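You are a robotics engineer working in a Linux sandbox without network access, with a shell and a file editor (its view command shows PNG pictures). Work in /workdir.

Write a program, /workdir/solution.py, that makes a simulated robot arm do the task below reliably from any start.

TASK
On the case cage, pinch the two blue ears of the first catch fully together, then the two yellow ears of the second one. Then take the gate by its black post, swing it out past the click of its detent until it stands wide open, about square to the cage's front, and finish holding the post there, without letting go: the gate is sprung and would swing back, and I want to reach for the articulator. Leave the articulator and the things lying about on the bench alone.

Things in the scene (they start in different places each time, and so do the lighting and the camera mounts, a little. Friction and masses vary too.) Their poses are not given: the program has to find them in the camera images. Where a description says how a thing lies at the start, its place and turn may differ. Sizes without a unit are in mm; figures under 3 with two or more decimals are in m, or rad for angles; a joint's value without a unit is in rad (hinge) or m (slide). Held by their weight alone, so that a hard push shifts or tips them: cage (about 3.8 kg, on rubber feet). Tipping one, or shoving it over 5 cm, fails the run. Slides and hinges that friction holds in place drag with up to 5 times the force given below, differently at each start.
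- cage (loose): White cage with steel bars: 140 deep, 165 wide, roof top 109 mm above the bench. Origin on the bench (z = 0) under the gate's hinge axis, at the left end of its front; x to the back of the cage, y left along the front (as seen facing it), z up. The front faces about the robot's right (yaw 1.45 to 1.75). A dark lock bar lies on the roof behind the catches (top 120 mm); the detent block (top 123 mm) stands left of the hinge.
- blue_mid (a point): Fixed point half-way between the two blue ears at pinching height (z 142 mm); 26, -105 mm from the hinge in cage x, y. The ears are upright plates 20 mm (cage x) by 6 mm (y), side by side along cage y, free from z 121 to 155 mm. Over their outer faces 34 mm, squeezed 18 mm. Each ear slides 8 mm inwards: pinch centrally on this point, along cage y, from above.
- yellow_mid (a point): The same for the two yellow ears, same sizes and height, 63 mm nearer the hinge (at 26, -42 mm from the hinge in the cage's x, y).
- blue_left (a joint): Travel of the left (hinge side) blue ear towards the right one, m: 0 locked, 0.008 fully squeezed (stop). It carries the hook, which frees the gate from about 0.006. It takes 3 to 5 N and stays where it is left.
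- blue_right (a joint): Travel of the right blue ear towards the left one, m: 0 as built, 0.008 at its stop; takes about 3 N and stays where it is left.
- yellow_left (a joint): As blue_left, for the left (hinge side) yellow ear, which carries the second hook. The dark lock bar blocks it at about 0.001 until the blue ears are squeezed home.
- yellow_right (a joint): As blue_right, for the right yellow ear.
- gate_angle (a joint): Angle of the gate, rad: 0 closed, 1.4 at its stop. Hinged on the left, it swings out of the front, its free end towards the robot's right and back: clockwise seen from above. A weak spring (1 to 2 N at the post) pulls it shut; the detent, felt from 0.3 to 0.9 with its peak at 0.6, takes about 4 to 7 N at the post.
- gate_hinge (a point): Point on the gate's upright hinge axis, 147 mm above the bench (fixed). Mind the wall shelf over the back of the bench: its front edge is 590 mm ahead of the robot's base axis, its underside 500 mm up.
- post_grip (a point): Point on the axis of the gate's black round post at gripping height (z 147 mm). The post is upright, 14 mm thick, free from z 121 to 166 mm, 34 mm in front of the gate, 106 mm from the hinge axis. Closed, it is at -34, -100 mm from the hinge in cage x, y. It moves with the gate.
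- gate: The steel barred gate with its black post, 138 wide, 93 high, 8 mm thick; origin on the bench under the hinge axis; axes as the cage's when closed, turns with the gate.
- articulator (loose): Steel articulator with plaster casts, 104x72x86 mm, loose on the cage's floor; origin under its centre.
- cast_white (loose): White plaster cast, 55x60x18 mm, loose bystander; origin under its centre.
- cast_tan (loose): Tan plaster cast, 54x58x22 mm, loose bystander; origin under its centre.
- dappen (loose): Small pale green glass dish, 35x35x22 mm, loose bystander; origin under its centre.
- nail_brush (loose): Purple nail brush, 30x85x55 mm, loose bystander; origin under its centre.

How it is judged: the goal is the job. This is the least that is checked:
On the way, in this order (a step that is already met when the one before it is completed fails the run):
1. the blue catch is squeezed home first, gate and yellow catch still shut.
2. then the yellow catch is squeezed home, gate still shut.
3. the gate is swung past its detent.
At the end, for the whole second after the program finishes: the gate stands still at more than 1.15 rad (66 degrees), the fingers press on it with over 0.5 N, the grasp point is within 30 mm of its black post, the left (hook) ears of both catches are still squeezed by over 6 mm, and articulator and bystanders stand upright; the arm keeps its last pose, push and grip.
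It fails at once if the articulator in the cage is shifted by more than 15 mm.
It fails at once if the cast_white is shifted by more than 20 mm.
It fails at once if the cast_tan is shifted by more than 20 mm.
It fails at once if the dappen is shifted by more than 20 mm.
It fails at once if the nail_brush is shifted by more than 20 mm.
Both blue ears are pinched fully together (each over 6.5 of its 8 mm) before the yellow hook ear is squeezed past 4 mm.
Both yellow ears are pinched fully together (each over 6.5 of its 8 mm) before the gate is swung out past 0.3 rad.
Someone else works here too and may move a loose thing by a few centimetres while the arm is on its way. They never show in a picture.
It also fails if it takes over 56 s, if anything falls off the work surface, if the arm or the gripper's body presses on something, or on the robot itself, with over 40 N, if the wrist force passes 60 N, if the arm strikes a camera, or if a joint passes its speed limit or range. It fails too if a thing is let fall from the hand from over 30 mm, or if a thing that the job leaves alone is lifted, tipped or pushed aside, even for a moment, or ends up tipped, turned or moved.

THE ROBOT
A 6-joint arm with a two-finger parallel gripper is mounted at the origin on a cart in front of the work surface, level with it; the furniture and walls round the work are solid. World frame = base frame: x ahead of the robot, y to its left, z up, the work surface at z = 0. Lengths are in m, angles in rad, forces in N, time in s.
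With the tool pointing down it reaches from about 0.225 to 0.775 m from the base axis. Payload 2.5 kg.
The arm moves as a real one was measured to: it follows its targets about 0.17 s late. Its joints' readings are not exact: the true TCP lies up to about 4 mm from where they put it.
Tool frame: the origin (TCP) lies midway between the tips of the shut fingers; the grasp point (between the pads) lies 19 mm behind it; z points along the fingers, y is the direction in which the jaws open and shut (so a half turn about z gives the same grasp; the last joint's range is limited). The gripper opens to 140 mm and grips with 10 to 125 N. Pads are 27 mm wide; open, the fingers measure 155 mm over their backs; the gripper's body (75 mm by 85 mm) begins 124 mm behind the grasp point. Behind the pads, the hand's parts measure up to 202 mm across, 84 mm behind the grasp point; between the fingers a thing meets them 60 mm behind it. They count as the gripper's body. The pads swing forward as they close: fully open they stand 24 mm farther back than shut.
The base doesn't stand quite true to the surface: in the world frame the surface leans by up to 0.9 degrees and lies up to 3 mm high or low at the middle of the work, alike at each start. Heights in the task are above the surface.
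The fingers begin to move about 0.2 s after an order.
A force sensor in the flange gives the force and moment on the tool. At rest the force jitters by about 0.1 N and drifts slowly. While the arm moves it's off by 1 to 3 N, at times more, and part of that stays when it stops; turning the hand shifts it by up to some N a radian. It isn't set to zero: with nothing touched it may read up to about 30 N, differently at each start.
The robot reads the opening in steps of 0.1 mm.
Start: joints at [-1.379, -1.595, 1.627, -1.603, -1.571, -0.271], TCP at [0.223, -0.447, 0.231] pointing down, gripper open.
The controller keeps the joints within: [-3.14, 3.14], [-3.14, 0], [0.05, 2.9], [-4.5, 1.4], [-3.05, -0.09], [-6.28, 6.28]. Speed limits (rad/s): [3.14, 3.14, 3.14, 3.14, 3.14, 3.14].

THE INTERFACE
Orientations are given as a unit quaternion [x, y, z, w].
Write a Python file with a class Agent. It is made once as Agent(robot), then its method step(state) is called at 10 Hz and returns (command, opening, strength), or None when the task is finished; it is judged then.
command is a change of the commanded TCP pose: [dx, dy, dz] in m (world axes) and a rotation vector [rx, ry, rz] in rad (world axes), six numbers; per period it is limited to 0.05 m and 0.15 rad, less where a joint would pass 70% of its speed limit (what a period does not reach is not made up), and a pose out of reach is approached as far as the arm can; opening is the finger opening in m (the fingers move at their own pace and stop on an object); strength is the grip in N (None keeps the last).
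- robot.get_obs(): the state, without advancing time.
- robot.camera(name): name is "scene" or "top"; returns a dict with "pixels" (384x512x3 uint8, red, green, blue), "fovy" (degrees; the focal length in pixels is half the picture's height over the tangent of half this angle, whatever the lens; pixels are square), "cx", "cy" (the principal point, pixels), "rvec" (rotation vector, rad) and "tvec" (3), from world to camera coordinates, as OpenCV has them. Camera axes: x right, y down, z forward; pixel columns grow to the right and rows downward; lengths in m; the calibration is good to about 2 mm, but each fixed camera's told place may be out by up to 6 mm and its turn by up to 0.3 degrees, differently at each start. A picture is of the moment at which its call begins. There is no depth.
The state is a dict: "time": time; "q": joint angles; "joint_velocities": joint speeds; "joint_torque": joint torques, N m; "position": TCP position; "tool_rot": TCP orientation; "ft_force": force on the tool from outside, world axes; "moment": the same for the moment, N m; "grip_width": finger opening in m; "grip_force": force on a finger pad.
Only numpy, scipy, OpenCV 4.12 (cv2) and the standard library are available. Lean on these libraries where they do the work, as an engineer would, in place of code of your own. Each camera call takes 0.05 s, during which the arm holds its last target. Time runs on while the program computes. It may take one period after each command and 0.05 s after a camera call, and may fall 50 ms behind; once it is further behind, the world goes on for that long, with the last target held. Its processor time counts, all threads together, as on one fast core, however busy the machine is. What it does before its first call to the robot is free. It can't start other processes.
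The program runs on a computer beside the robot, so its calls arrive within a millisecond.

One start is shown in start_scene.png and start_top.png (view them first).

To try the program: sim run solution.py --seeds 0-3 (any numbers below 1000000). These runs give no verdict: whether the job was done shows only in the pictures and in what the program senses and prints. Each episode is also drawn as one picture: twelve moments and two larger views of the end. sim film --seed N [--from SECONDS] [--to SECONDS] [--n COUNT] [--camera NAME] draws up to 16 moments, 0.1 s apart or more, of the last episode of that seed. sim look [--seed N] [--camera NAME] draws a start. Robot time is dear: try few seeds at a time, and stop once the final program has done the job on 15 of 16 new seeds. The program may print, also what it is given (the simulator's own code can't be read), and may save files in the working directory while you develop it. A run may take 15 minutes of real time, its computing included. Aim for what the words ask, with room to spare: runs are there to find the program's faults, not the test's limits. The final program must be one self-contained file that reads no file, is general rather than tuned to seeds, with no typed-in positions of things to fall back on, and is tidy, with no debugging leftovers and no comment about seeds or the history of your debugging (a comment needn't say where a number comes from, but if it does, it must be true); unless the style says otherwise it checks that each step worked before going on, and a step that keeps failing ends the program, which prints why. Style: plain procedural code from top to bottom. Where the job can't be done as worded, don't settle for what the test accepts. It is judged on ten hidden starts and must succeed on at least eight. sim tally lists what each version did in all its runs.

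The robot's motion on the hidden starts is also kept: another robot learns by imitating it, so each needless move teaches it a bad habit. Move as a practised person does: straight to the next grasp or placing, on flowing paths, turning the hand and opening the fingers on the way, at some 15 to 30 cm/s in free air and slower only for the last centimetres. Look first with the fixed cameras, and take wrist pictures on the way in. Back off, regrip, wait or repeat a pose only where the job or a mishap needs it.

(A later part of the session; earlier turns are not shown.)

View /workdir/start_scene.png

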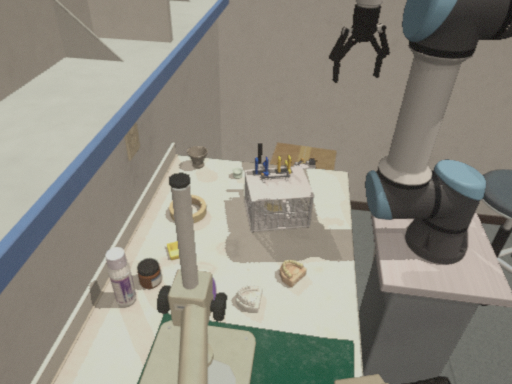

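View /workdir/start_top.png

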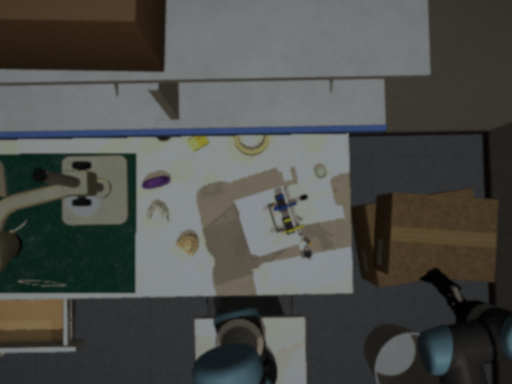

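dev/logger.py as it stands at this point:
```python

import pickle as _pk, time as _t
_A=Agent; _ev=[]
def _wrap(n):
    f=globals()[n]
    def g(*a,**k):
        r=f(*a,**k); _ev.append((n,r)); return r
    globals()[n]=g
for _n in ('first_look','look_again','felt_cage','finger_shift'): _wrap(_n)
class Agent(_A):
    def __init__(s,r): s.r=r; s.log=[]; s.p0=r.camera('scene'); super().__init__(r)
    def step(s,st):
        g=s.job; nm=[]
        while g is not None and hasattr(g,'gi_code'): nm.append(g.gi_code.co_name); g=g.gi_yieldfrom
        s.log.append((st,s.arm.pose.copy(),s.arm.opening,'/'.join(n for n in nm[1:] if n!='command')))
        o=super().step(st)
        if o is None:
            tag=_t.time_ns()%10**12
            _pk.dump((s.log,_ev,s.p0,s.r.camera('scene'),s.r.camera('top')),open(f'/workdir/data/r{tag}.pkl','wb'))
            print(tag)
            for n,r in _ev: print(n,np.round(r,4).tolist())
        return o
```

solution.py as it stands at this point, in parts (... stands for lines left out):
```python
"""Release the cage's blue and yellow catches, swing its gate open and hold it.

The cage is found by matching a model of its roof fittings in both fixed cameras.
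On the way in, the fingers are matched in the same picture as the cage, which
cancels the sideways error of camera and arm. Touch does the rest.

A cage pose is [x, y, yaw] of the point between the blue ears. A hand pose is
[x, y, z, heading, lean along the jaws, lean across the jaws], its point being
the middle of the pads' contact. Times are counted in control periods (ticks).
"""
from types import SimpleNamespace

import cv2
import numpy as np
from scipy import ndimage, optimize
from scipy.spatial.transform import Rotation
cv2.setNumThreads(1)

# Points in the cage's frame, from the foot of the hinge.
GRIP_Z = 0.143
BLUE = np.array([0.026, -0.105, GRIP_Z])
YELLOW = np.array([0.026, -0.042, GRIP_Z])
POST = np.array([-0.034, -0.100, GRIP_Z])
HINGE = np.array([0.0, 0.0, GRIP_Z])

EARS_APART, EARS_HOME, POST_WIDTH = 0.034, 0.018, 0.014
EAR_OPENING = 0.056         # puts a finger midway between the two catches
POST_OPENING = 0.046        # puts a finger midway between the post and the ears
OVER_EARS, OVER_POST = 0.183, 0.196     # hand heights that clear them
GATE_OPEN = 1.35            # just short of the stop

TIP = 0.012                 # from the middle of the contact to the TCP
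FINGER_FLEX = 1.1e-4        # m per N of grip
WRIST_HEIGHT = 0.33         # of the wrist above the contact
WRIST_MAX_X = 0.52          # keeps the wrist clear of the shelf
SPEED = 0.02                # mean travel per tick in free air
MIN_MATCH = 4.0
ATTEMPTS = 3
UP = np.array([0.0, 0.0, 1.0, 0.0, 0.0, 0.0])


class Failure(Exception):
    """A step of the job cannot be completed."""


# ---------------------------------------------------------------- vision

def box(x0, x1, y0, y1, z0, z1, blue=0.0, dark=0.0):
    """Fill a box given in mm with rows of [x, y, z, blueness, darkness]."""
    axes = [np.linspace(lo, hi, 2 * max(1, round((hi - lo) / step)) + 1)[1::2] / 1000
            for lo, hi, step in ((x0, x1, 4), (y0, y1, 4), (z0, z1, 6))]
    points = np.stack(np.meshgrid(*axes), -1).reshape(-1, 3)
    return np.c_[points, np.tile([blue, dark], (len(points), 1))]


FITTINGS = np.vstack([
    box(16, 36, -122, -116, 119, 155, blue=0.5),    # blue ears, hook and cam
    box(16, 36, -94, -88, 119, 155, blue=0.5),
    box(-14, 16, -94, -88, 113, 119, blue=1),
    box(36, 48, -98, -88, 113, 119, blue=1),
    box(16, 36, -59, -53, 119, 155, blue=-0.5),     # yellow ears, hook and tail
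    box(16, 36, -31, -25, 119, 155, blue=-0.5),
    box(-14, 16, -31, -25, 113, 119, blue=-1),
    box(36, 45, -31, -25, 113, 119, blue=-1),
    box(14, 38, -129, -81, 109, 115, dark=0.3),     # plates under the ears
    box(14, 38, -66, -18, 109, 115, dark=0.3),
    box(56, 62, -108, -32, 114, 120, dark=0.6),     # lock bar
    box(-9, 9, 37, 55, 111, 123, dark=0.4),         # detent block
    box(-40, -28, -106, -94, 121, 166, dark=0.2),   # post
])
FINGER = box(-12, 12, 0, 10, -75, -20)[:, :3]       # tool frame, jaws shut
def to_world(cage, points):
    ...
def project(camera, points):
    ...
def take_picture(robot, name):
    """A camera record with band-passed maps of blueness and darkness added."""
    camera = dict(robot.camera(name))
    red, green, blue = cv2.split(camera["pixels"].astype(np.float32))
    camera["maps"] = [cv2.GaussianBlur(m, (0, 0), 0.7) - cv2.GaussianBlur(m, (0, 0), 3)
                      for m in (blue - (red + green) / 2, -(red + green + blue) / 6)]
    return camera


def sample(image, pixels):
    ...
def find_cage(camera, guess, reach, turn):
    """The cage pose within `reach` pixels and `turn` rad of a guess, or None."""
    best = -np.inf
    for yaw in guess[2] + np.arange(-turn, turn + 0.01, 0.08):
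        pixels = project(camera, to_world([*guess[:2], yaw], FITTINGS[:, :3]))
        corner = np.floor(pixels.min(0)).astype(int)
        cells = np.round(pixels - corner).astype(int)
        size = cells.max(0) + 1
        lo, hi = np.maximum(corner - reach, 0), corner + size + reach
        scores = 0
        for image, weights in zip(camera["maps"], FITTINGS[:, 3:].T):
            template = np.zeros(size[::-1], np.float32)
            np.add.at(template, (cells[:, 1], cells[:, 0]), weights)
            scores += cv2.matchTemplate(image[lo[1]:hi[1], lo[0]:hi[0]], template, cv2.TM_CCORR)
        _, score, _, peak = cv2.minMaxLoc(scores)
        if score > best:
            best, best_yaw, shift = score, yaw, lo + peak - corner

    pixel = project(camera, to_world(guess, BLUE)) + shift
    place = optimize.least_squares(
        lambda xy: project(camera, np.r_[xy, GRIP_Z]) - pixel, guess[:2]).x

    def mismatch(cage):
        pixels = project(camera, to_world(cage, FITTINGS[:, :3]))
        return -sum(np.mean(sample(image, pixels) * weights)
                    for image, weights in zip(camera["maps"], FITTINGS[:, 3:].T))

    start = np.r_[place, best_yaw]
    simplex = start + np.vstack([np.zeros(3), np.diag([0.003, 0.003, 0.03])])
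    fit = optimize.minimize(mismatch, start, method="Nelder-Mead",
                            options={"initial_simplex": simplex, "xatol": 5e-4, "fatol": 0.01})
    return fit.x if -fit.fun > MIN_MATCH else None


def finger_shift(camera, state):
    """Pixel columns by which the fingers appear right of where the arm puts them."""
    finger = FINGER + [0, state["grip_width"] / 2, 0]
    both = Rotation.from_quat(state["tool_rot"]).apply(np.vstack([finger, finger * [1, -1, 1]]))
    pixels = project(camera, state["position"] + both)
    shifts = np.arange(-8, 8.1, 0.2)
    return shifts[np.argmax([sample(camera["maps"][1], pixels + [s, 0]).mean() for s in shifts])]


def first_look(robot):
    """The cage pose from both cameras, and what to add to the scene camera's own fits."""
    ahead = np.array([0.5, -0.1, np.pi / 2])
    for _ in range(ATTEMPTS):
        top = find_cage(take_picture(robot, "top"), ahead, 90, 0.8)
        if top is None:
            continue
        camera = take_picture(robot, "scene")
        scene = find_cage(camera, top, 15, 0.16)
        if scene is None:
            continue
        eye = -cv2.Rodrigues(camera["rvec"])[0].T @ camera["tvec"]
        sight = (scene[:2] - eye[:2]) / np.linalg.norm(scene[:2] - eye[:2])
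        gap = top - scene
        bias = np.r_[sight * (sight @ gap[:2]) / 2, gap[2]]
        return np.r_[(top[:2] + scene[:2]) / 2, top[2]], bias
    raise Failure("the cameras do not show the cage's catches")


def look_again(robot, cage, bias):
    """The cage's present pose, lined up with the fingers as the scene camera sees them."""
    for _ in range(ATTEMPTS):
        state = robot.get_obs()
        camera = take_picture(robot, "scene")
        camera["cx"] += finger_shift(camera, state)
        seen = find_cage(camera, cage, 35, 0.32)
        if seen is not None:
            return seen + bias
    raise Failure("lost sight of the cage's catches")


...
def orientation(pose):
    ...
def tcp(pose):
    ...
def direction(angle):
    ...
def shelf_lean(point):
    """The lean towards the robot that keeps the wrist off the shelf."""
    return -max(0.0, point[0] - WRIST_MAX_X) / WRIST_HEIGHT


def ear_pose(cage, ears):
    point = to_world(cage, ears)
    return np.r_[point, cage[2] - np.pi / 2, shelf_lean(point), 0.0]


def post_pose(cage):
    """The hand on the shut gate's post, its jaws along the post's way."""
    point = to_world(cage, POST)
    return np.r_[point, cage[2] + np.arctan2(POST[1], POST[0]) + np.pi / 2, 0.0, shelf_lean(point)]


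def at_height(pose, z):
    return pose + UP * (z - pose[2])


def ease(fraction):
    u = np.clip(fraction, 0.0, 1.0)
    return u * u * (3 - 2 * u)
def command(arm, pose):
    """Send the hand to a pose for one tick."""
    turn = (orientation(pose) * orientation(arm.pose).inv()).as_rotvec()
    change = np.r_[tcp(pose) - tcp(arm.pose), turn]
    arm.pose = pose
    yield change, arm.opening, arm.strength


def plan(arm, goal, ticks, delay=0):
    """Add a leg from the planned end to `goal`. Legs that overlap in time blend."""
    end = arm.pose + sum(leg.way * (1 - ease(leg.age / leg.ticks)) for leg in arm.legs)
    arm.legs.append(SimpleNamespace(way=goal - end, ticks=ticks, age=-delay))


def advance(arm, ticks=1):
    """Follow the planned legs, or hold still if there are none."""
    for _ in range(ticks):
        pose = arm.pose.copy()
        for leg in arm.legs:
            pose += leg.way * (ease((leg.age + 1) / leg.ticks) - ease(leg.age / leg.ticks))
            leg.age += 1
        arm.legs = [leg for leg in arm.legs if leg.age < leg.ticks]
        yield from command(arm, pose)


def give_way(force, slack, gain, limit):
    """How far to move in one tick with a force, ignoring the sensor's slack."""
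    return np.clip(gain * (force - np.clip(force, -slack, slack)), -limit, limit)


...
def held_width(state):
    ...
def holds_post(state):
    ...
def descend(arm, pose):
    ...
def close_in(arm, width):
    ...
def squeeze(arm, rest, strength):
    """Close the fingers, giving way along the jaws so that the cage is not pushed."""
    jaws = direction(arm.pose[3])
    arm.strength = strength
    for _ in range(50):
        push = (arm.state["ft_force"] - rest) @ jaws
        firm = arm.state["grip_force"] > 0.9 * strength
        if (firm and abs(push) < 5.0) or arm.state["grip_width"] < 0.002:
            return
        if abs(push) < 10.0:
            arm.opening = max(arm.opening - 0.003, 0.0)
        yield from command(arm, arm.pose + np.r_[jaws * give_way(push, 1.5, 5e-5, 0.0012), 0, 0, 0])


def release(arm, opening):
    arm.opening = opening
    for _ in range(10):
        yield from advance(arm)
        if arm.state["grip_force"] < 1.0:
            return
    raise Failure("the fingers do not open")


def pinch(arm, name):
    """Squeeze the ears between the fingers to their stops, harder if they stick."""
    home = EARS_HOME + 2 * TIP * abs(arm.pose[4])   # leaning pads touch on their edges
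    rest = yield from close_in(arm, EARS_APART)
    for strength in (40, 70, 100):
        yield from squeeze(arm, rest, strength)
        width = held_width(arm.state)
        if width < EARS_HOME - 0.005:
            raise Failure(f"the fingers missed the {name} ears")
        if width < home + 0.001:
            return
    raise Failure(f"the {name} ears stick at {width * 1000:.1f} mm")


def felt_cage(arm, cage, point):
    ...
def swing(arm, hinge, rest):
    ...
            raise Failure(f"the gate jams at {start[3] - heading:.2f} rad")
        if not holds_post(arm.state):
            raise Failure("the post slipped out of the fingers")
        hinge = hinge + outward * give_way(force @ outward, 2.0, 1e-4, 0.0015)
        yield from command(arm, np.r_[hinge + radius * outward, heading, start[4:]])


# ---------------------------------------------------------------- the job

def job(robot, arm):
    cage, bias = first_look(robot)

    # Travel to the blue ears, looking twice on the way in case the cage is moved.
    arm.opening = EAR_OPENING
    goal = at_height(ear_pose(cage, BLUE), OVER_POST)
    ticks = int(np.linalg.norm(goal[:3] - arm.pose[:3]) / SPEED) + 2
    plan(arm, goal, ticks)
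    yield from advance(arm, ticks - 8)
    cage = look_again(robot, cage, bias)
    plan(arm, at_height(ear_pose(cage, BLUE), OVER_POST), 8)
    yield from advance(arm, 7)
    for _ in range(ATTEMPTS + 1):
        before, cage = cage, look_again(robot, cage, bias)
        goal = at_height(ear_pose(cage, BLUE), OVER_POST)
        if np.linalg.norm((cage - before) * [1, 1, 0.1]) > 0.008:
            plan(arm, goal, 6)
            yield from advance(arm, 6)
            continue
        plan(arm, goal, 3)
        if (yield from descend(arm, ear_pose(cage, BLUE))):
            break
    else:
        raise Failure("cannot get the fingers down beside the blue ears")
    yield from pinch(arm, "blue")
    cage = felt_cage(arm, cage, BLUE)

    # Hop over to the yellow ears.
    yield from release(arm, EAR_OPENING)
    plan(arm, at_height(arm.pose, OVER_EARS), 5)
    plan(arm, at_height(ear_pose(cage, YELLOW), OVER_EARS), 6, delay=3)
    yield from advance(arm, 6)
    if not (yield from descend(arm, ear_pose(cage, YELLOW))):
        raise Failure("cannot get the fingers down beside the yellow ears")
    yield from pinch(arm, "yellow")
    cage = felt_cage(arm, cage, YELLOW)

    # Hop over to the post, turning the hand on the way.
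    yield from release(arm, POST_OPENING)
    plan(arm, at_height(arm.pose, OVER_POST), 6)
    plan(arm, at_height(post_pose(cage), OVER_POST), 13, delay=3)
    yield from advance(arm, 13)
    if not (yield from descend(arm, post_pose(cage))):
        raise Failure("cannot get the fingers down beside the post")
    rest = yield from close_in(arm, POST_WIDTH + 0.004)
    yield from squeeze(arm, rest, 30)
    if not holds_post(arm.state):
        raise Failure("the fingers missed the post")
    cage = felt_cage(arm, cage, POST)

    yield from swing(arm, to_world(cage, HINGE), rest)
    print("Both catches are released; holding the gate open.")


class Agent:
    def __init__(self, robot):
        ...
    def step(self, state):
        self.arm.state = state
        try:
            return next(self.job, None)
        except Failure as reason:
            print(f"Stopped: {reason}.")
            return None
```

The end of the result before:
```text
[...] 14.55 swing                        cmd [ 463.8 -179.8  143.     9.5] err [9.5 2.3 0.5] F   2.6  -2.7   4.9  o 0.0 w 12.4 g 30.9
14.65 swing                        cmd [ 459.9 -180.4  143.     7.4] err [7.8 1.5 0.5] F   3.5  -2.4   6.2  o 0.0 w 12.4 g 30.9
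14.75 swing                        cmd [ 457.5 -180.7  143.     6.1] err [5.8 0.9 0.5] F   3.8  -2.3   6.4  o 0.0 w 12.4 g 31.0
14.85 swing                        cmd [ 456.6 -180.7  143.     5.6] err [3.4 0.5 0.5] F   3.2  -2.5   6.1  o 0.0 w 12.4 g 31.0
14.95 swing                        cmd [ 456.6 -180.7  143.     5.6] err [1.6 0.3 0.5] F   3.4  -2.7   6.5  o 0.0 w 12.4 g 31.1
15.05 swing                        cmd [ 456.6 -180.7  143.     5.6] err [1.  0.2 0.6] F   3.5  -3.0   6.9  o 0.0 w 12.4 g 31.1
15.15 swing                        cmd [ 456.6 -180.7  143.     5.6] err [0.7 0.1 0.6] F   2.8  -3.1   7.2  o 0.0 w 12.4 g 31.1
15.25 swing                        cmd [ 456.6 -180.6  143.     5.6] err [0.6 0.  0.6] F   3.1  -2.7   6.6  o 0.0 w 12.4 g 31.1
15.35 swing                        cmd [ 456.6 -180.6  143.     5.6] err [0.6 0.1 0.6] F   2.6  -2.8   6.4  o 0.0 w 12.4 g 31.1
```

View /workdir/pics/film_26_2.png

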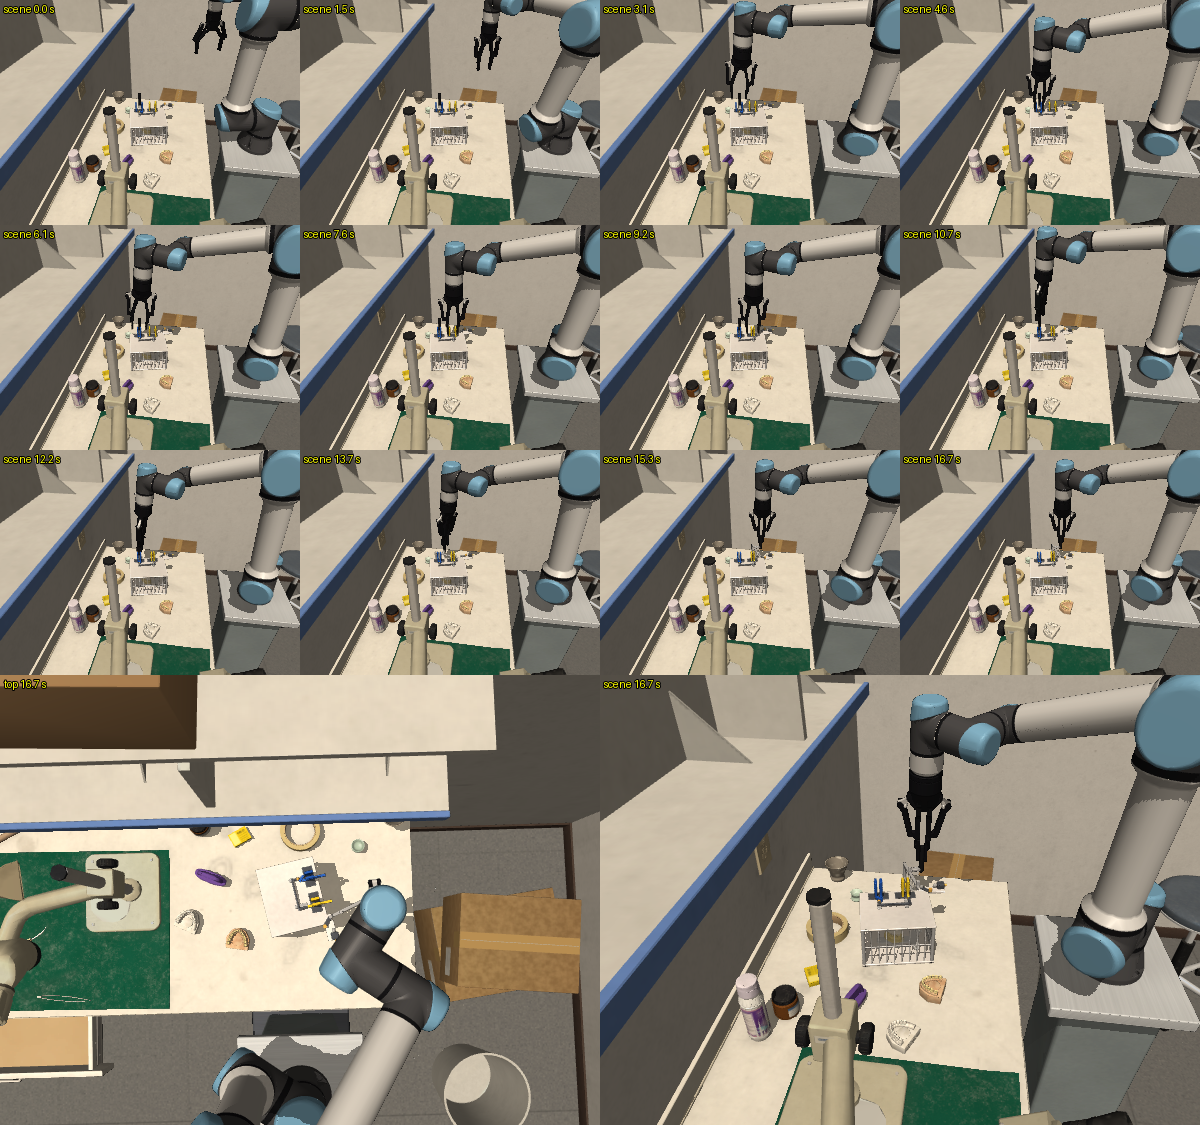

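```bash
cd /workdir; python3 - <<'E'
s=open('solution.py').read()
s=s.replace('''POST_OPENING = 0.046 ''','''POST_OPENING = 0.050 ''')
s=s.replace('''GATE_OPEN = 1.35            # just short of the stop
''','''GATE_AJAR = 0.04            # gripping here draws the gate out rather than pressing it shut
GATE_OPEN = 1.34            # just short of the stop
''')
s=s.replace('''FINGER_FLEX =''','''PAD_OVERLAP = 0.018         # height over which the pads cover the ears, about
FINGER_FLEX =''',1)
s=s.replace("2 * TIP * abs(arm.pose[4])   #","PAD_OVERLAP * abs(arm.pose[4])  #")
a=s.index('def post_pose'); b=s.index('def at_height')
s=s[:a]+'''def post_pose(cage):
    """The hand on the post of the gate just ajar, its jaws along the post's way."""
    bearing = cage[2] + np.arctan2(POST[1], POST[0]) - GATE_AJAR
    point = to_world(cage, HINGE) + POST_RADIUS * direction(bearing)
    return np.r_[point, bearing + np.pi / 2, 0.0, shelf_lean(point)]


'''+s[b:]
s=s.replace('''HINGE = np.array([0.0, 0.0, GRIP_Z])
''','''HINGE = np.array([0.0, 0.0, GRIP_Z])
POST_RADIUS = np.hypot(POST[0], POST[1])
''')
a=s.index('def swing'); b=s.index('# ---------------------------------------------------------------- the job')
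s=s[:a]+'''def swing(arm, rest):
    """Carry the post round the hinge, letting the forces across its way correct the hinge's place."""
    start = arm.pose.copy()
    hinge = start[:3] - POST_RADIUS * direction(start[3] - np.pi / 2)
    ticks = 20
    for tick in range(1, ticks + 6):
        heading = start[3] - (GATE_OPEN - GATE_AJAR) * ease(tick / ticks)
        outward = direction(heading - np.pi / 2)
        force = arm.state["ft_force"] - rest
        if force @ direction(heading) > 20.0:
            raise Failure(f"the gate jams at {start[3] - heading + GATE_AJAR:.2f} rad")
        if not holds_post(arm.state):
            raise Failure("the post slipped out of the fingers")
        hinge += outward * give_way(force @ outward, 2.0, 1e-4, 0.0015)
        hinge[2] += give_way(force[2], 2.0, 3e-5, 0.0005)
        yield from command(arm, np.r_[hinge + POST_RADIUS * outward, heading, start[4:]])


'''+s[b:]
s=s.replace('''    cage = felt_cage(arm, cage, POST)

    yield from swing(arm, to_world(cage, HINGE), rest)''','''
    yield from swing(arm, rest)''')
open('solution.py','w').write(s)
E
cat > dev/check.py <<'E'
import sys,pickle,glob,os,re,numpy as np,cv2; sys.path.insert(0,'.')
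import solution as S
txt=open(sys.argv[1]).read()
runs=re.findall(r'seed (\d+): ran.*?\n    (\d{9,})\n',txt,re.S)
class R:
    def __init__(s,c): s.c=c
    def camera(s,n): return s.c
F0=S.FITTINGS.copy(); F1=F0.copy()
for mid in(-.105,-.042):
    m=(F1[:,3]!=0)&(abs(F0[:,1]-mid)<.02); F1[m,1]-=np.sign(F0[m,1]-mid)*.008
F1=F1[F1[:,0]>-.02]
tiles=[]
for seed,tag in runs:
    log,ev,p0,p1,top=pickle.load(open(f'data/r{tag}.pkl','rb'))
    cage=[r for n,r in ev if n in('felt_cage','look_again')][-1]; looks=[r for n,r in ev if n=='look_again']; felt=[r for n,r in ev if n=='felt_cage']
    S.MIN_MATCH=0
    S.FITTINGS=F0; a=S.find_cage(S.take_picture(R(p0),''),cage,35,.3)
    S.FITTINGS=F1; b=S.find_cage(S.take_picture(R(p1),''),cage,35,.3)
    hand=log[-1][0]['position']-S.Rotation.from_quat(log[-1][0]['tool_rot']).apply([0,0,S.TIP])
    d=hand-S.to_world(cage,S.HINGE); ang=(cage[2]+np.arctan2(-.1,-.034)-np.arctan2(d[1],d[0]))
    ph={}; W=[]
    for i,(st,p,o,n) in enumerate(log):
        if n.endswith('close_in/advance'): rest=st['ft_force']
        if 'squeeze' in n or 'swing' in n:
            f=st['ft_force']-rest; k=n[:5]; ph[k]=np.maximum(ph.get(k,0),[abs(f@S.direction(p[3])),abs(f@S.direction(p[3]+1.57)),abs(f[2])])
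        if 'release' in n and 'release' not in log[i-1][3]: W.append(round(S.held_width(st)*1e3-18*abs(p[4]),1))
    print(seed,'T %.1f'%log[-1][0]['time'],'cage',cage.round(2),'moved',((b-a)*[1e3,1e3,57]).round(1),'felt',((felt[0]-looks[-1])[0]*1e3).round(1) if felt else None,'ears',W,'ang %.2f r %.0f'%(ang,np.hypot(*d[:2])*1e3),{k:v.round().astype(int).tolist() for k,v in ph.items()},'end g %.0f'%log[-1][0]['grip_force'])
    df=np.clip(128+1.5*(p1['pixels'].astype(int)-p0['pixels']),0,255).astype(np.uint8)[110:350,110:390]
    u,v=S.project(top,S.to_world(cage,np.array([-.02,-.05,.12]))).astype(int)
    t=cv2.resize(top['pixels'][v-48:v+48,u-48:u+48],(240,240),interpolation=cv2.INTER_CUBIC)
    u,v=S.project(p1,S.to_world(cage,np.array([0,-.05,.12]))).astype(int)
    t2=cv2.resize(p1['pixels'][v-40:v+40,u-40:u+40],(240,240),interpolation=cv2.INTER_CUBIC)
    im=np.hstack([df,t,t2])[...,::-1].copy(); cv2.putText(im,seed,(3,15),0,.6,(0,0,255),2); tiles.append(im)
if len(tiles)%2: tiles.append(tiles[0]*0)
cv2.imwrite('v.png',np.vstack([np.hstack(tiles[i:i+2]) for i in range(0,len(tiles),2)]))
E
cat solution.py dev/logger.py > dev/t.py; sim run dev/t.py --seeds 6-13 > o.txt; grep -E "^seed.*ran|peaks|Stop|Both|Error" o.txt; python3 dev/check.py o.txt
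```

View /workdir/v.png

```text
seed 6: ran (15.15 s)
  peaks (forces smoothed over 0.04 s; joint_speed as a share of its limit): {'wrist_N': 15.43, 'joint_speed': 0.44}
    Both catches are released; holding the gate open.
seed 7: ran (15.75 s)
  peaks (forces smoothed over 0.04 s; joint_speed as a share of its limit): {'wrist_N': 12.47, 'joint_speed': 0.44}
    Both catches are released; holding the gate open.
seed 8: ran (15.65 s)
  peaks (forces smoothed over 0.04 s; joint_speed as a share of its limit): {'wrist_N': 11.32, 'joint_speed': 0.44}
    Both catches are released; holding the gate open.
seed 9: ran (15.85 s)
  peaks (forces smoothed over 0.04 s; joint_speed as a share of its limit): {'wrist_N': 13.43, 'joint_speed': 0.46}
    Both catches are released; holding the gate open.
seed 10: ran (15.15 s)
  peaks (forces smoothed over 0.04 s; joint_speed as a share of its limit): {'wrist_N': 11.9, 'joint_speed': 0.44}
    Both catches are released; holding the gate open.
seed 11: ran (14.95 s)
  peaks (forces smoothed over 0.04 s; joint_speed as a share of its limit): {'wrist_N': 18.36, 'joint_speed': 0.44}
    Both catches are released; holding the gate open.
seed 12: ran (15.55 s)
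  peaks (forces smoothed over 0.04 s; joint_speed as a share of its limit): {'wrist_N': 10.96, 'joint_speed': 0.45}
    Both catches are released; holding the gate open.
seed 13: ran (15.75 s)
  peaks (forces smoothed over 0.04 s; joint_speed as a share of its limit): {'wrist_N': 12.85, 'joint_speed': 0.45}
    Both catches are released; holding the gate open.
6 T 13.8 cage [ 0.51 -0.18  1.59] moved [-0.6  0.1  0.8] felt -0.9 ears [np.float64(18.0), np.float64(18.0)] ang 1.35 r 102 {'pinch': [7, 3, 12], 'squee': [1, 1, 2], 'swing': [6, 6, 5]} end g 30
7 T 14.3 cage [ 0.52 -0.05  1.83] moved [ 0.7 -5.1 -0.4] felt -0.7 ears [np.float64(18.0), np.float64(18.1)] ang 1.34 r 105 {'pinch': [6, 3, 11], 'squee': [1, 1, 2], 'swing': [5, 3, 5]} end g 30
8 T 14.2 cage [ 0.51 -0.02  1.79] moved [ 0.4 -3.8 -0.7] felt 0.3 ears [np.float64(18.0), np.float64(18.1)] ang 1.36 r 101 {'pinch': [4, 2, 11], 'squee': [2, 1, 2], 'swing': [4, 7, 5]} end g 30
9 T 14.4 cage [ 0.52 -0.05  1.5 ] moved [0.  0.3 0.3] felt -0.8 ears [np.float64(17.9), np.float64(18.1)] ang 1.33 r 106 {'pinch': [7, 2, 11], 'squee': [1, 1, 2], 'swing': [6, 5, 5]} end g 31
10 T 13.8 cage [ 0.5  -0.15  1.53] moved [-0.1 -2.8  1.1] felt -0.8 ears [np.float64(18.1), np.float64(18.2)] ang 1.33 r 106 {'pinch': [6, 3, 11], 'squee': [2, 1, 3], 'swing': [6, 4, 6]} end g 30
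11 T 13.6 cage [ 0.48 -0.21  1.46] moved [-0.2  8.4  4.2] felt -1.5 ears [np.float64(17.9), np.float64(18.0)] ang 1.35 r 103 {'pinch': [11, 3, 14], 'squee': [2, 1, 2], 'swing': [5, 6, 5]} end g 30
12 T 14.2 cage [ 0.55 -0.05  1.57] moved [ 0.7 -8.5  0.5] felt -0.2 ears [np.float64(18.0), np.float64(18.0)] ang 1.34 r 104 {'pinch': [4, 1, 10], 'squee': [2, 1, 2], 'swing': [6, 4, 5]} end g 30
13 T 14.3 cage [ 0.52 -0.01  1.69] moved [ 0.7 -7.6 -0.8] felt 0.6 ears [np.float64(18.0), np.float64(18.0)] ang 1.34 r 104 {'pinch': [4, 2, 12], 'squee': [2, 0, 2], 'swing': [5, 4, 5]} end g 30
```

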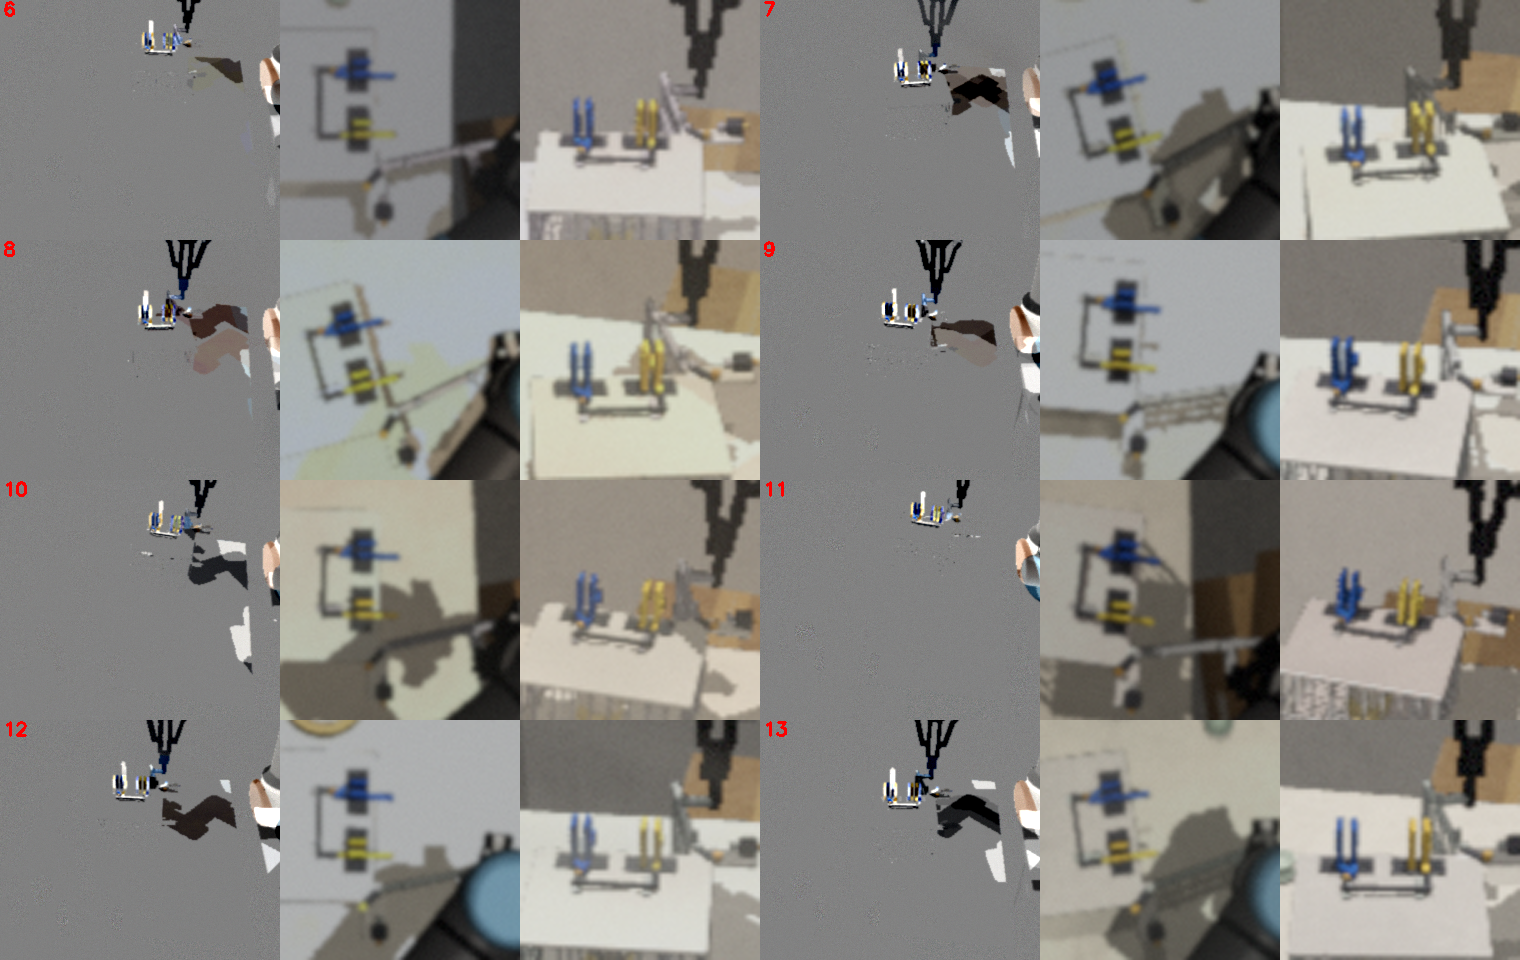

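```bash
cd /workdir; cat > dev/bar.py <<'E'
import sys,pickle,re,numpy as np,cv2; sys.path.insert(0,'.')
import solution as S
runs=re.findall(r'seed (\d+): ran.*?\n    (\d{9,})\n',open('o.txt').read(),re.S)
class R:
    def __init__(s,c): s.c=c
    def camera(s,n): return s.c
F0=S.FITTINGS.copy(); S.MIN_MATCH=0
for dx in (0,4,6,8,10):
  F1=F0.copy()
  for mid in(-.105,-.042):
    m=(F1[:,3]!=0)&(abs(F0[:,1]-mid)<.02); F1[m,1]-=np.sign(F0[m,1]-mid)*.008
  F1[F0[:,0]>.055,0]+=dx/1000; F1=F1[F1[:,0]>-.02]; o=[]
  for seed,tag in runs:
    log,ev,p0,p1,top=pickle.load(open(f'data/r{tag}.pkl','rb')); cage=[r for n,r in ev if n=='felt_cage'][-1]
    S.FITTINGS=F0[F0[:,0]>-.02]; a=S.find_cage(S.take_picture(R(p0),''),cage,35,.3)
    S.FITTINGS=F1; b=S.find_cage(S.take_picture(R(p1),''),cage,35,.3); o.append((b-a)*[1e3,1e3,57])
  print(dx,np.mean(o,0).round(1),np.std(o,0).round(1),np.abs(o).max(0).round(1))
E
python3 dev/bar.py
```

```text
0 [ 0.2 -2.6  0.2] [0.4 4.5 0.6] [0.7 8.7 1.4]
4 [-0.3  1.2  0.2] [0.2 0.6 0.3] [0.7 2.3 0.8]
6 [-0.3  0.6  0.1] [0.2 0.2 0.4] [0.6 1.  0.7]
8 [-0.2 -0.2  0.2] [0.2 0.4 0.5] [0.5 0.9 1. ]
10 [-0.1 -1.3  0.1] [0.2 0.7 0.6] [0.5 2.4 0.9]
```

```bash
cd /workdir; cat > solution.py <<'E'
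"""Release the cage's blue and yellow catches, swing its gate open and hold it.

The cage is found by matching a model of its roof fittings in both fixed cameras.
On the way in, the fingers are matched in the same picture as the cage, which
cancels the sideways error of camera and arm. Touch does the rest.

A cage pose is [x, y, yaw] of the point between the blue ears. A hand pose is
[x, y, z, heading, lean along the jaws, lean across the jaws], its point being
the middle of the pads' contact. Times are counted in control periods (ticks).
"""
from types import SimpleNamespace

import cv2
import numpy as np
from scipy import ndimage, optimize
from scipy.spatial.transform import Rotation

cv2.setNumThreads(1)

# Points in the cage's frame, from the foot of the hinge.
GRIP_Z = 0.143
BLUE_MID = np.array([0.026, -0.105, GRIP_Z])
YELLOW_MID = np.array([0.026, -0.042, GRIP_Z])
POST_SHUT = np.array([-0.034, -0.100, GRIP_Z])
HINGE = np.array([0.0, 0.0, GRIP_Z])
POST_RADIUS = np.hypot(POST_SHUT[0], POST_SHUT[1])

EARS_APART, EARS_HOME, POST_WIDTH = 0.034, 0.018, 0.014
EAR_OPENING = 0.056         # puts a finger midway between the two catches
POST_OPENING = 0.050        # leaves a finger room between the post and the ears
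OVER_EARS = 0.183           # hand heights that clear them
OVER_POST = 0.196
GATE_AJAR = 0.04            # gripping here draws the gate out rather than pressing it shut
GATE_OPEN = 1.34            # just short of the stop

TIP = 0.012                 # from the middle of the contact to the TCP
PAD_OVERLAP = 0.018         # about the height over which the pads cover the ears
FINGER_FLEX = 1.1e-4        # m by which the opening reads low, per N of grip
WRIST_HEIGHT = 0.33         # of the wrist above the contact
WRIST_MAX_X = 0.52          # keeps the wrist clear of the shelf
SPEED = 0.02                # mean travel per tick in free air
MIN_MATCH = 4.0             # least score that counts as seeing the cage
MOVED = 0.012               # a part seen this far from its place has been moved
ATTEMPTS = 4


class Failure(Exception):
    """A step of the job cannot be completed."""


# ---------------------------------------------------------------- vision

def box(x0, x1, y0, y1, z0, z1, blue=0.0, dark=0.0):
    """Fill a box given in mm with rows of [x, y, z, blueness, darkness]."""
    axes = [np.linspace(lo, hi, 2 * max(1, round((hi - lo) / step)) + 1)[1::2] / 1000
            for lo, hi, step in ((x0, x1, 4), (y0, y1, 4), (z0, z1, 6))]
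    points = np.stack(np.meshgrid(*axes), -1).reshape(-1, 3)
    return np.c_[points, np.tile([blue, dark], (len(points), 1))]


def fittings(b, y):
    """The roof fittings, the blue ears squeezed by b mm and the yellow ones by y mm."""
    return np.vstack([
        box(16, 36, -122 + b, -116 + b, 119, 155, blue=0.5),    # blue ears, hook and cam
        box(16, 36, -94 - b, -88 - b, 119, 155, blue=0.5),
        box(-14, 16, -94 - b, -88 - b, 113, 119, blue=1),
        box(36, 48, -98 - b, -88 - b, 113, 119, blue=1),
        box(16, 36, -59 + y, -53 + y, 119, 155, blue=-0.5),     # yellow ears, hook and tail
        box(16, 36, -31 - y, -25 - y, 119, 155, blue=-0.5),
        box(-14, 16, -31 - y, -25 - y, 113, 119, blue=-1),
        box(36, 45, -31 - y, -25 - y, 113, 119, blue=-1),
        box(14, 38, -129, -81, 109, 115, dark=0.3),             # plates under the ears
        box(14, 38, -66, -18, 109, 115, dark=0.3),
        box(56 + b, 62 + b, -108, -32, 114, 120, dark=0.6),     # lock bar
        box(-9, 9, 37, 55, 111, 123, dark=0.4),                 # detent block
        box(-40, -28, -106, -94, 121, 166, dark=0.2),           # post
    ])


# How the cage looks while the hand is on its way to each part.
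MODEL = {"blue ears": fittings(0, 0), "yellow ears": fittings(8, 0), "post": fittings(8, 8)}
FINGER = box(-12, 12, 0, 10, -75, -20)[:, :3]       # tool frame, jaws shut


def to_world(cage, points):
    turn = Rotation.from_euler("z", cage[2]).as_matrix()
    return (points - BLUE_MID * [1, 1, 0]) @ turn.T + [cage[0], cage[1], 0.0]


def project(camera, points):
    focal = len(camera["pixels"]) / 2 / np.tan(np.radians(camera["fovy"]) / 2)
    local = points @ cv2.Rodrigues(camera["rvec"])[0].T + camera["tvec"]
    return focal * local[..., :2] / local[..., 2:] + [camera["cx"], camera["cy"]]


def take_picture(robot, name):
    """A camera record with band-passed maps of blueness and darkness added."""
    camera = dict(robot.camera(name))
    red, green, blue = cv2.split(camera["pixels"].astype(np.float32))
    camera["maps"] = [cv2.GaussianBlur(m, (0, 0), 0.7) - cv2.GaussianBlur(m, (0, 0), 3)
                      for m in (blue - (red + green) / 2, -(red + green + blue) / 6)]
    return camera


def sample(image, pixels):
    return ndimage.map_coordinates(image, pixels[:, ::-1].T, order=1)


def find_cage(camera, model, guess, reach, turn):
    """The cage pose within `reach` pixels and `turn` rad of a guess, or None."""
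    points, layers = model[:, :3], list(zip(camera["maps"], model[:, 3:].T))

    best = -np.inf
    for yaw in guess[2] + np.arange(-turn, turn + 0.01, 0.08):
        pixels = project(camera, to_world([*guess[:2], yaw], points))
        corner = np.floor(pixels.min(0)).astype(int)
        cells = np.round(pixels - corner).astype(int)
        size = cells.max(0) + 1
        lo, hi = np.maximum(corner - reach, 0), corner + size + reach
        scores = 0
        for image, weights in layers:
            template = np.zeros(size[::-1], np.float32)
            np.add.at(template, (cells[:, 1], cells[:, 0]), weights)
            scores += cv2.matchTemplate(image[lo[1]:hi[1], lo[0]:hi[0]], template, cv2.TM_CCORR)
        _, score, _, peak = cv2.minMaxLoc(scores)
        if score > best:
            best, best_yaw, shift = score, yaw, lo + peak - corner

    pixel = project(camera, to_world(guess, BLUE_MID)) + shift
    place = optimize.least_squares(
        lambda xy: project(camera, np.r_[xy, GRIP_Z]) - pixel, guess[:2]).x

    def mismatch(cage):
        pixels = project(camera, to_world(cage, points))
        return -sum(np.mean(sample(image, pixels) * weights) for image, weights in layers)

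    start = np.r_[place, best_yaw]
    simplex = start + np.vstack([np.zeros(3), np.diag([0.003, 0.003, 0.03])])
    fit = optimize.minimize(mismatch, start, method="Nelder-Mead",
                            options={"initial_simplex": simplex, "xatol": 5e-4, "fatol": 0.01})
    return fit.x if -fit.fun > MIN_MATCH else None


def finger_shift(camera, state):
    """Pixel columns by which the fingers appear right of where the arm puts them."""
    finger = FINGER + [0, state["grip_width"] / 2, 0]
    both = Rotation.from_quat(state["tool_rot"]).apply(np.vstack([finger, finger * [1, -1, 1]]))
    pixels = project(camera, state["position"] + both)
    shifts = np.arange(-8, 8.1, 0.2)
    return shifts[np.argmax([sample(camera["maps"][1], pixels + [s, 0]).mean() for s in shifts])]


def first_look(robot):
    """The cage pose from both cameras, and the corrections for the scene camera alone."""
    whole_bench = np.array([0.45, -0.1, np.pi / 2]), 110, 0.8
    for _ in range(ATTEMPTS):
        top = find_cage(take_picture(robot, "top"), MODEL["blue ears"], *whole_bench)
        if top is None:
            continue
        camera = take_picture(robot, "scene")
        scene = find_cage(camera, MODEL["blue ears"], top, 25, 0.16)
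        if scene is None:
            continue
        # The top camera has a half share in the distance along the scene camera's
        # line of sight, and gives the yaw.
        eye = -cv2.Rodrigues(camera["rvec"])[0].T @ camera["tvec"]
        sight = (scene[:2] - eye[:2]) / np.linalg.norm(scene[:2] - eye[:2])
        gap = top - scene
        view = SimpleNamespace(bias=np.r_[sight * (sight @ gap[:2]) / 2, gap[2]], shift=0.0)
        return np.r_[(top[:2] + scene[:2]) / 2, top[2]], view
    raise Failure("the cameras do not show the cage's catches")


def look_again(robot, view, cage, part):
    """The cage's present pose, lined up with the fingers as the scene camera sees them."""
    for _ in range(ATTEMPTS):
        state = robot.get_obs()
        camera = take_picture(robot, "scene")
        if part == "blue ears":
            view.shift = finger_shift(camera, state)
        camera["cx"] += view.shift
        seen = find_cage(camera, MODEL[part], cage, 35, 0.32)
        if seen is not None:
            return seen + view.bias
    raise Failure("lost sight of the cage's catches")


# ---------------------------------------------------------------- motion

def orientation(pose):
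    return Rotation.from_euler("ZYX", pose[3:]) * Rotation.from_euler("xz", [np.pi, -np.pi / 2])


def tcp(pose):
    return pose[:3] + orientation(pose).apply([0, 0, TIP])


def direction(angle):
    return np.array([np.cos(angle), np.sin(angle), 0.0])


def at_height(pose, z):
    return np.r_[pose[:2], z, pose[3:]]


def shelf_lean(point):
    """The lean towards the robot that keeps the wrist off the shelf."""
    return -max(0.0, point[0] - WRIST_MAX_X) / WRIST_HEIGHT


def grip_pose(cage, part):
    """The hand on a part, its jaws along the way in which the part moves."""
    if part == "post":
        bearing = cage[2] + np.arctan2(POST_SHUT[1], POST_SHUT[0]) - GATE_AJAR
        point = to_world(cage, HINGE) + POST_RADIUS * direction(bearing)
        return np.r_[point, bearing + np.pi / 2, 0.0, shelf_lean(point)]
    point = to_world(cage, BLUE_MID if part == "blue ears" else YELLOW_MID)
    return np.r_[point, cage[2] - np.pi / 2, shelf_lean(point), 0.0]


def hover_pose(cage, part):
    return at_height(grip_pose(cage, part), OVER_EARS if part == "yellow ears" else OVER_POST)


def ease(fraction):
    u = np.clip(fraction, 0.0, 1.0)
    return u * u * (3 - 2 * u)


def command(arm, pose):
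    """Send the hand to a pose for one tick."""
    turn = (orientation(pose) * orientation(arm.pose).inv()).as_rotvec()
    change = np.r_[tcp(pose) - tcp(arm.pose), turn]
    arm.pose = pose
    yield change, arm.opening, arm.strength


def plan(arm, goal, ticks, delay=0):
    """Add a leg from the planned end to `goal`. Legs that overlap in time blend."""
    end = arm.pose + sum(leg.way * (1 - ease(leg.age / leg.ticks)) for leg in arm.legs)
    arm.legs.append(SimpleNamespace(way=goal - end, ticks=ticks, age=-delay))


def advance(arm, ticks=1):
    """Follow the planned legs, or hold still if there are none."""
    for _ in range(ticks):
        pose = arm.pose.copy()
        for leg in arm.legs:
            pose += leg.way * (ease((leg.age + 1) / leg.ticks) - ease(leg.age / leg.ticks))
            leg.age += 1
        arm.legs = [leg for leg in arm.legs if leg.age < leg.ticks]
        yield from command(arm, pose)


def give_way(force, slack, gain, limit):
    """How far to move in one tick with a force, ignoring the sensor's slack."""
    return np.clip(gain * (force - np.clip(force, -slack, slack)), -limit, limit)


# ---------------------------------------------------------------- steps

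def held_width(state):
    return state["grip_width"] + FINGER_FLEX * state["grip_force"]


def holds_post(state):
    return state["grip_force"] > 10.0 and abs(held_width(state) - POST_WIDTH) < 0.005


def descend(arm, pose):
    """Lower the open fingers round a part; False if they land on something."""
    free = arm.state["ft_force"][2]
    plan(arm, pose, 8)
    for _ in range(8):
        yield from advance(arm)
        if arm.state["ft_force"][2] - free > 8.0:
            arm.legs = []
            yield from command(arm, at_height(arm.pose, arm.state["position"][2] + TIP + 0.005))
            return False
    return True


def close_in(arm, opening):
    """Bring the pads near a part and zero the force sensor before they touch."""
    arm.opening = opening
    yield from advance(arm, 2)
    arm.zero = arm.state["ft_force"].copy()


def squeeze(arm, strength):
    """Close the fingers, giving way along the jaws so that the cage is not pushed."""
    jaws = direction(arm.pose[3])
    arm.strength = strength
    for _ in range(40):
        push = (arm.state["ft_force"] - arm.zero) @ jaws
        firm = arm.state["grip_force"] > 0.9 * strength
        if (firm and abs(push) < 5.0) or arm.state["grip_width"] < 0.002:
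            return
        if abs(push) < 10.0:
            arm.opening = max(arm.opening - 0.003, 0.0)
        step = jaws * give_way(push, 1.5, 5e-5, 0.0012)
        yield from command(arm, arm.pose + np.r_[step, 0, 0, 0])


def pinch_ears(arm):
    """Squeeze both ears to their stops, harder if they stick; False if they are not home."""
    home = EARS_HOME + PAD_OVERLAP * abs(arm.pose[4])   # leaning pads touch on their edges
    yield from close_in(arm, EARS_APART + 0.010)
    for strength in (40, 70, 100):
        yield from squeeze(arm, strength)
        if held_width(arm.state) < home + 0.001:
            return held_width(arm.state) > EARS_HOME - 0.004
    return False


def grip_post(arm):
    yield from close_in(arm, POST_WIDTH + 0.014)
    yield from squeeze(arm, 30)
    return holds_post(arm.state)


def release(arm, opening):
    arm.opening = opening
    for _ in range(10):
        yield from advance(arm)
        if arm.state["grip_force"] < 1.0:
            return
    raise Failure("the fingers do not open")


def take_hold(robot, arm, view, cage, part):
    """From the end of the way in, check the cage's place, go down and close on a part.

    Returns the cage pose, corrected along the jaws by where they have closed.
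    """
    opening = arm.opening
    felt = part != "blue ears"      # touch is more exact than sight, unless the cage has moved
    for _ in range(ATTEMPTS):
        seen = look_again(robot, view, cage, part)
        moved = np.linalg.norm((grip_pose(seen, part) - grip_pose(cage, part))[:2]) > MOVED
        if moved or not felt:
            cage = seen
        if moved:
            plan(arm, at_height(hover_pose(cage, part), OVER_POST), 6)
            yield from advance(arm, 6)
            continue
        plan(arm, hover_pose(cage, part), 3)
        if not (yield from descend(arm, grip_pose(cage, part))):
            print(f"The fingers landed on something on their way down to the {part}.")
        elif (yield from (grip_post(arm) if part == "post" else pinch_ears(arm))):
            jaws = direction(arm.pose[3])
            return cage + jaws * (jaws @ (arm.pose - grip_pose(cage, part))[:3])
        else:
            print(f"The fingers closed to {held_width(arm.state) * 1000:.1f} mm on the {part}.")
        felt = False
        yield from release(arm, opening)
        plan(arm, at_height(arm.pose, OVER_POST), 6)
        yield from advance(arm, 8)
    raise Failure(f"could not close the fingers properly on the {part}")


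def swing(arm):
    """Carry the post round the hinge, letting forces across its way correct the hinge's place."""
    start = arm.pose.copy()
    hinge = start[:3] - POST_RADIUS * direction(start[3] - np.pi / 2)
    ticks = 20
    for tick in range(1, ticks + 6):
        heading = start[3] - (GATE_OPEN - GATE_AJAR) * ease(tick / ticks)
        outward = direction(heading - np.pi / 2)
        force = arm.state["ft_force"] - arm.zero
        if force @ direction(heading) > 20.0:
            raise Failure(f"the gate jams at about {start[3] - heading + GATE_AJAR:.2f} rad")
        if not holds_post(arm.state):
            raise Failure("the post slipped out of the fingers")
        hinge += outward * give_way(force @ outward, 2.0, 1e-4, 0.0015)
        hinge[2] += give_way(force[2], 2.0, 3e-5, 0.0005)
        yield from command(arm, np.r_[hinge + POST_RADIUS * outward, heading, start[4:]])


# ---------------------------------------------------------------- the job

def job(robot, arm):
    cage, view = first_look(robot)

    # Travel to the blue ears, refining the aim on the way, and pinch them.
    arm.opening = EAR_OPENING
    goal = hover_pose(cage, "blue ears")
    ticks = int(np.linalg.norm(goal[:3] - arm.pose[:3]) / SPEED) + 2
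    plan(arm, goal, ticks)
    yield from advance(arm, ticks - 8)
    cage = look_again(robot, view, cage, "blue ears")
    plan(arm, hover_pose(cage, "blue ears"), 8)
    yield from advance(arm, 7)
    cage = yield from take_hold(robot, arm, view, cage, "blue ears")

    # Hop over to the yellow ears and pinch them.
    yield from release(arm, EAR_OPENING)
    plan(arm, at_height(arm.pose, OVER_EARS), 5)
    plan(arm, hover_pose(cage, "yellow ears"), 6, delay=3)
    yield from advance(arm, 6)
    cage = yield from take_hold(robot, arm, view, cage, "yellow ears")

    # Hop over to the post, turning the hand on the way, and grip it.
    yield from release(arm, POST_OPENING)
    plan(arm, at_height(arm.pose, OVER_POST), 6)
    plan(arm, hover_pose(cage, "post"), 13, delay=3)
    yield from advance(arm, 13)
    yield from take_hold(robot, arm, view, cage, "post")

    yield from swing(arm)
    print("Both catches are released; holding the gate open.")


class Agent:
    def __init__(self, robot):
        state = robot.get_obs()
        tool = Rotation.from_quat(state["tool_rot"])
        jaws = tool.apply([0, -1, 0])
        point = state["position"] - tool.apply([0, 0, TIP])
        self.arm = SimpleNamespace(
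            state=state, pose=np.r_[point, np.arctan2(jaws[1], jaws[0]), 0, 0], legs=[],
            opening=state["grip_width"], strength=40, zero=state["ft_force"])
        self.job = job(robot, self.arm)

    def step(self, state):
        self.arm.state = state
        try:
            return next(self.job, None)
        except Failure as reason:
            print(f"Stopped: {reason}.")
            return None
E
python3 - <<'E'
s=open('dev/logger.py').read()
s=s.replace("('first_look','look_again','felt_cage','finger_shift')","('look_again',)")
open('dev/logger.py','w').write(s)
s=open('dev/check.py').read()
a=s.index('F0=S.FIT'); b=s.index('tiles=[]')
s=s[:a]+"F0=S.MODEL['blue ears']; F1=S.MODEL['post']; F0=F0[F0[:,0]>-.02]; F1=F1[F1[:,0]>-.02]\n"+s[b:]
s=s.replace("S.FITTINGS=F0; a=S.find_cage(S.take_picture(R(p0),''),","a=S.find_cage(S.take_picture(R(p0),''),F0,").replace("S.FITTINGS=F1; b=S.find_cage(S.take_picture(R(p1),''),","b=S.find_cage(S.take_picture(R(p1),''),F1,")
s=s.replace("cage=[r for n,r in ev if n in('felt_cage','look_again')][-1]","cage=[r for n,r in ev][1 if len(ev)==4 else -1]")
s=s.replace("'felt',((felt[0]-looks[-1])[0]*1e3).round(1) if felt else None","'looks',[((l-looks[1])*[1e3,1e3,57]).round().astype(int).tolist() for l in looks[2:]]").replace("W.append(round(","W.append(round(float(").replace("abs(p[4]),1))","abs(p[4])),1))").replace("k=n[:5]","k=n.split('/')[min(1,n.count('/'))][:5]")
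open('dev/check.py','w').write(s)
E
# fault test: pretend the cage stood 35 mm / 7 deg elsewhere for the first looks; fake one failed yellow pinch
cat solution.py > dev/f.py; cat >> dev/f.py <<'E'
_fl=first_look; _la=look_again; _n=[0]; _off=np.array([-.025,.025,.12])
def first_look(r):
    c,v=_fl(r); return c+_off,v
def look_again(*a):
    _n[0]+=1; return _la(*a)+(_off if _n[0]==1 else 0)
_pe=pinch_ears; _k=[0]
def pinch_ears(arm):
    _k[0]+=1
    if _k[0]==2:
        yield from close_in(arm,.044); return False
    return (yield from _pe(arm))
E
cat dev/logger.py >> dev/f.py; sim run dev/f.py --seeds 14-15 > o.txt; cat o.txt; python3 dev/check.py o.txt
```

```text
seed 14: stopped at 1.65 s: the program stopped with an error, or used up its computing time (1.65 s)
  peaks (forces smoothed over 0.04 s; joint_speed as a share of its limit): {'wrist_N': 0.62, 'joint_speed': 0.23}
  printed:
    Traceback (most recent call last):
      File "/workdir/dev/f.py", line 458, in step
        o=super().step(st)
      File "/workdir/dev/f.py", line 428, in step
        return next(self.job, None)
      File "/workdir/dev/f.py", line 391, in job
        cage = look_again(robot, view, cage, "blue ears")
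      File "/workdir/dev/f.py", line 449, in g
        r=f(*a,**k); _ev.append((n,r)); return r
      File "/workdir/dev/f.py", line 436, in look_again
        _n[0]+=1; return _la(*a)+(_off if _n[0]==1 else 0)
        ^^^^^^^^
    TypeError: can only concatenate str (not "int") to str
seed 15: stopped at 1.35 s: the program stopped with an error, or used up its computing time (1.35 s)
  peaks (forces smoothed over 0.04 s; joint_speed as a share of its limit): {'wrist_N': 0.66, 'joint_speed': 0.31}
  printed:
    Traceback (most recent call last):
      File "/workdir/dev/f.py", line 458, in step
        o=super().step(st)
      File "/workdir/dev/f.py", line 428, in step
        return next(self.job, None)
      File "/workdir/dev/f.py", line 391, in job
        cage = look_again(robot, view, cage, "blue ears")
      File "/workdir/dev/f.py", line 449, in g
        r=f(*a,**k); _ev.append((n,r)); return r
      File "/workdir/dev/f.py", line 436, in look_again
        _n[0]+=1; return _la(*a)+(_off if _n[0]==1 else 0)
        ^^^^^^^^
    TypeError: can only concatenate str (not "int") to str
seed 14 drawn, picture: /workdir/pics/film_36_14.png
seed 15 drawn, picture: /workdir/pics/film_36_15.png
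2 run
Traceback (most recent call last):
  File "/workdir/dev/check.py", line 32, in <module>
    cv2.imwrite('v.png',np.vstack([np.hstack(tiles[i:i+2]) for i in range(0,len(tiles),2)]))
                        ~~~~~~~~~^^^^^^^^^^^^^^^^^^^^^^^^^^^^^^^^^^^^^^^^^^^^^^^^^^^^^^^^^^
ValueError: need at least one array to concatenate
```

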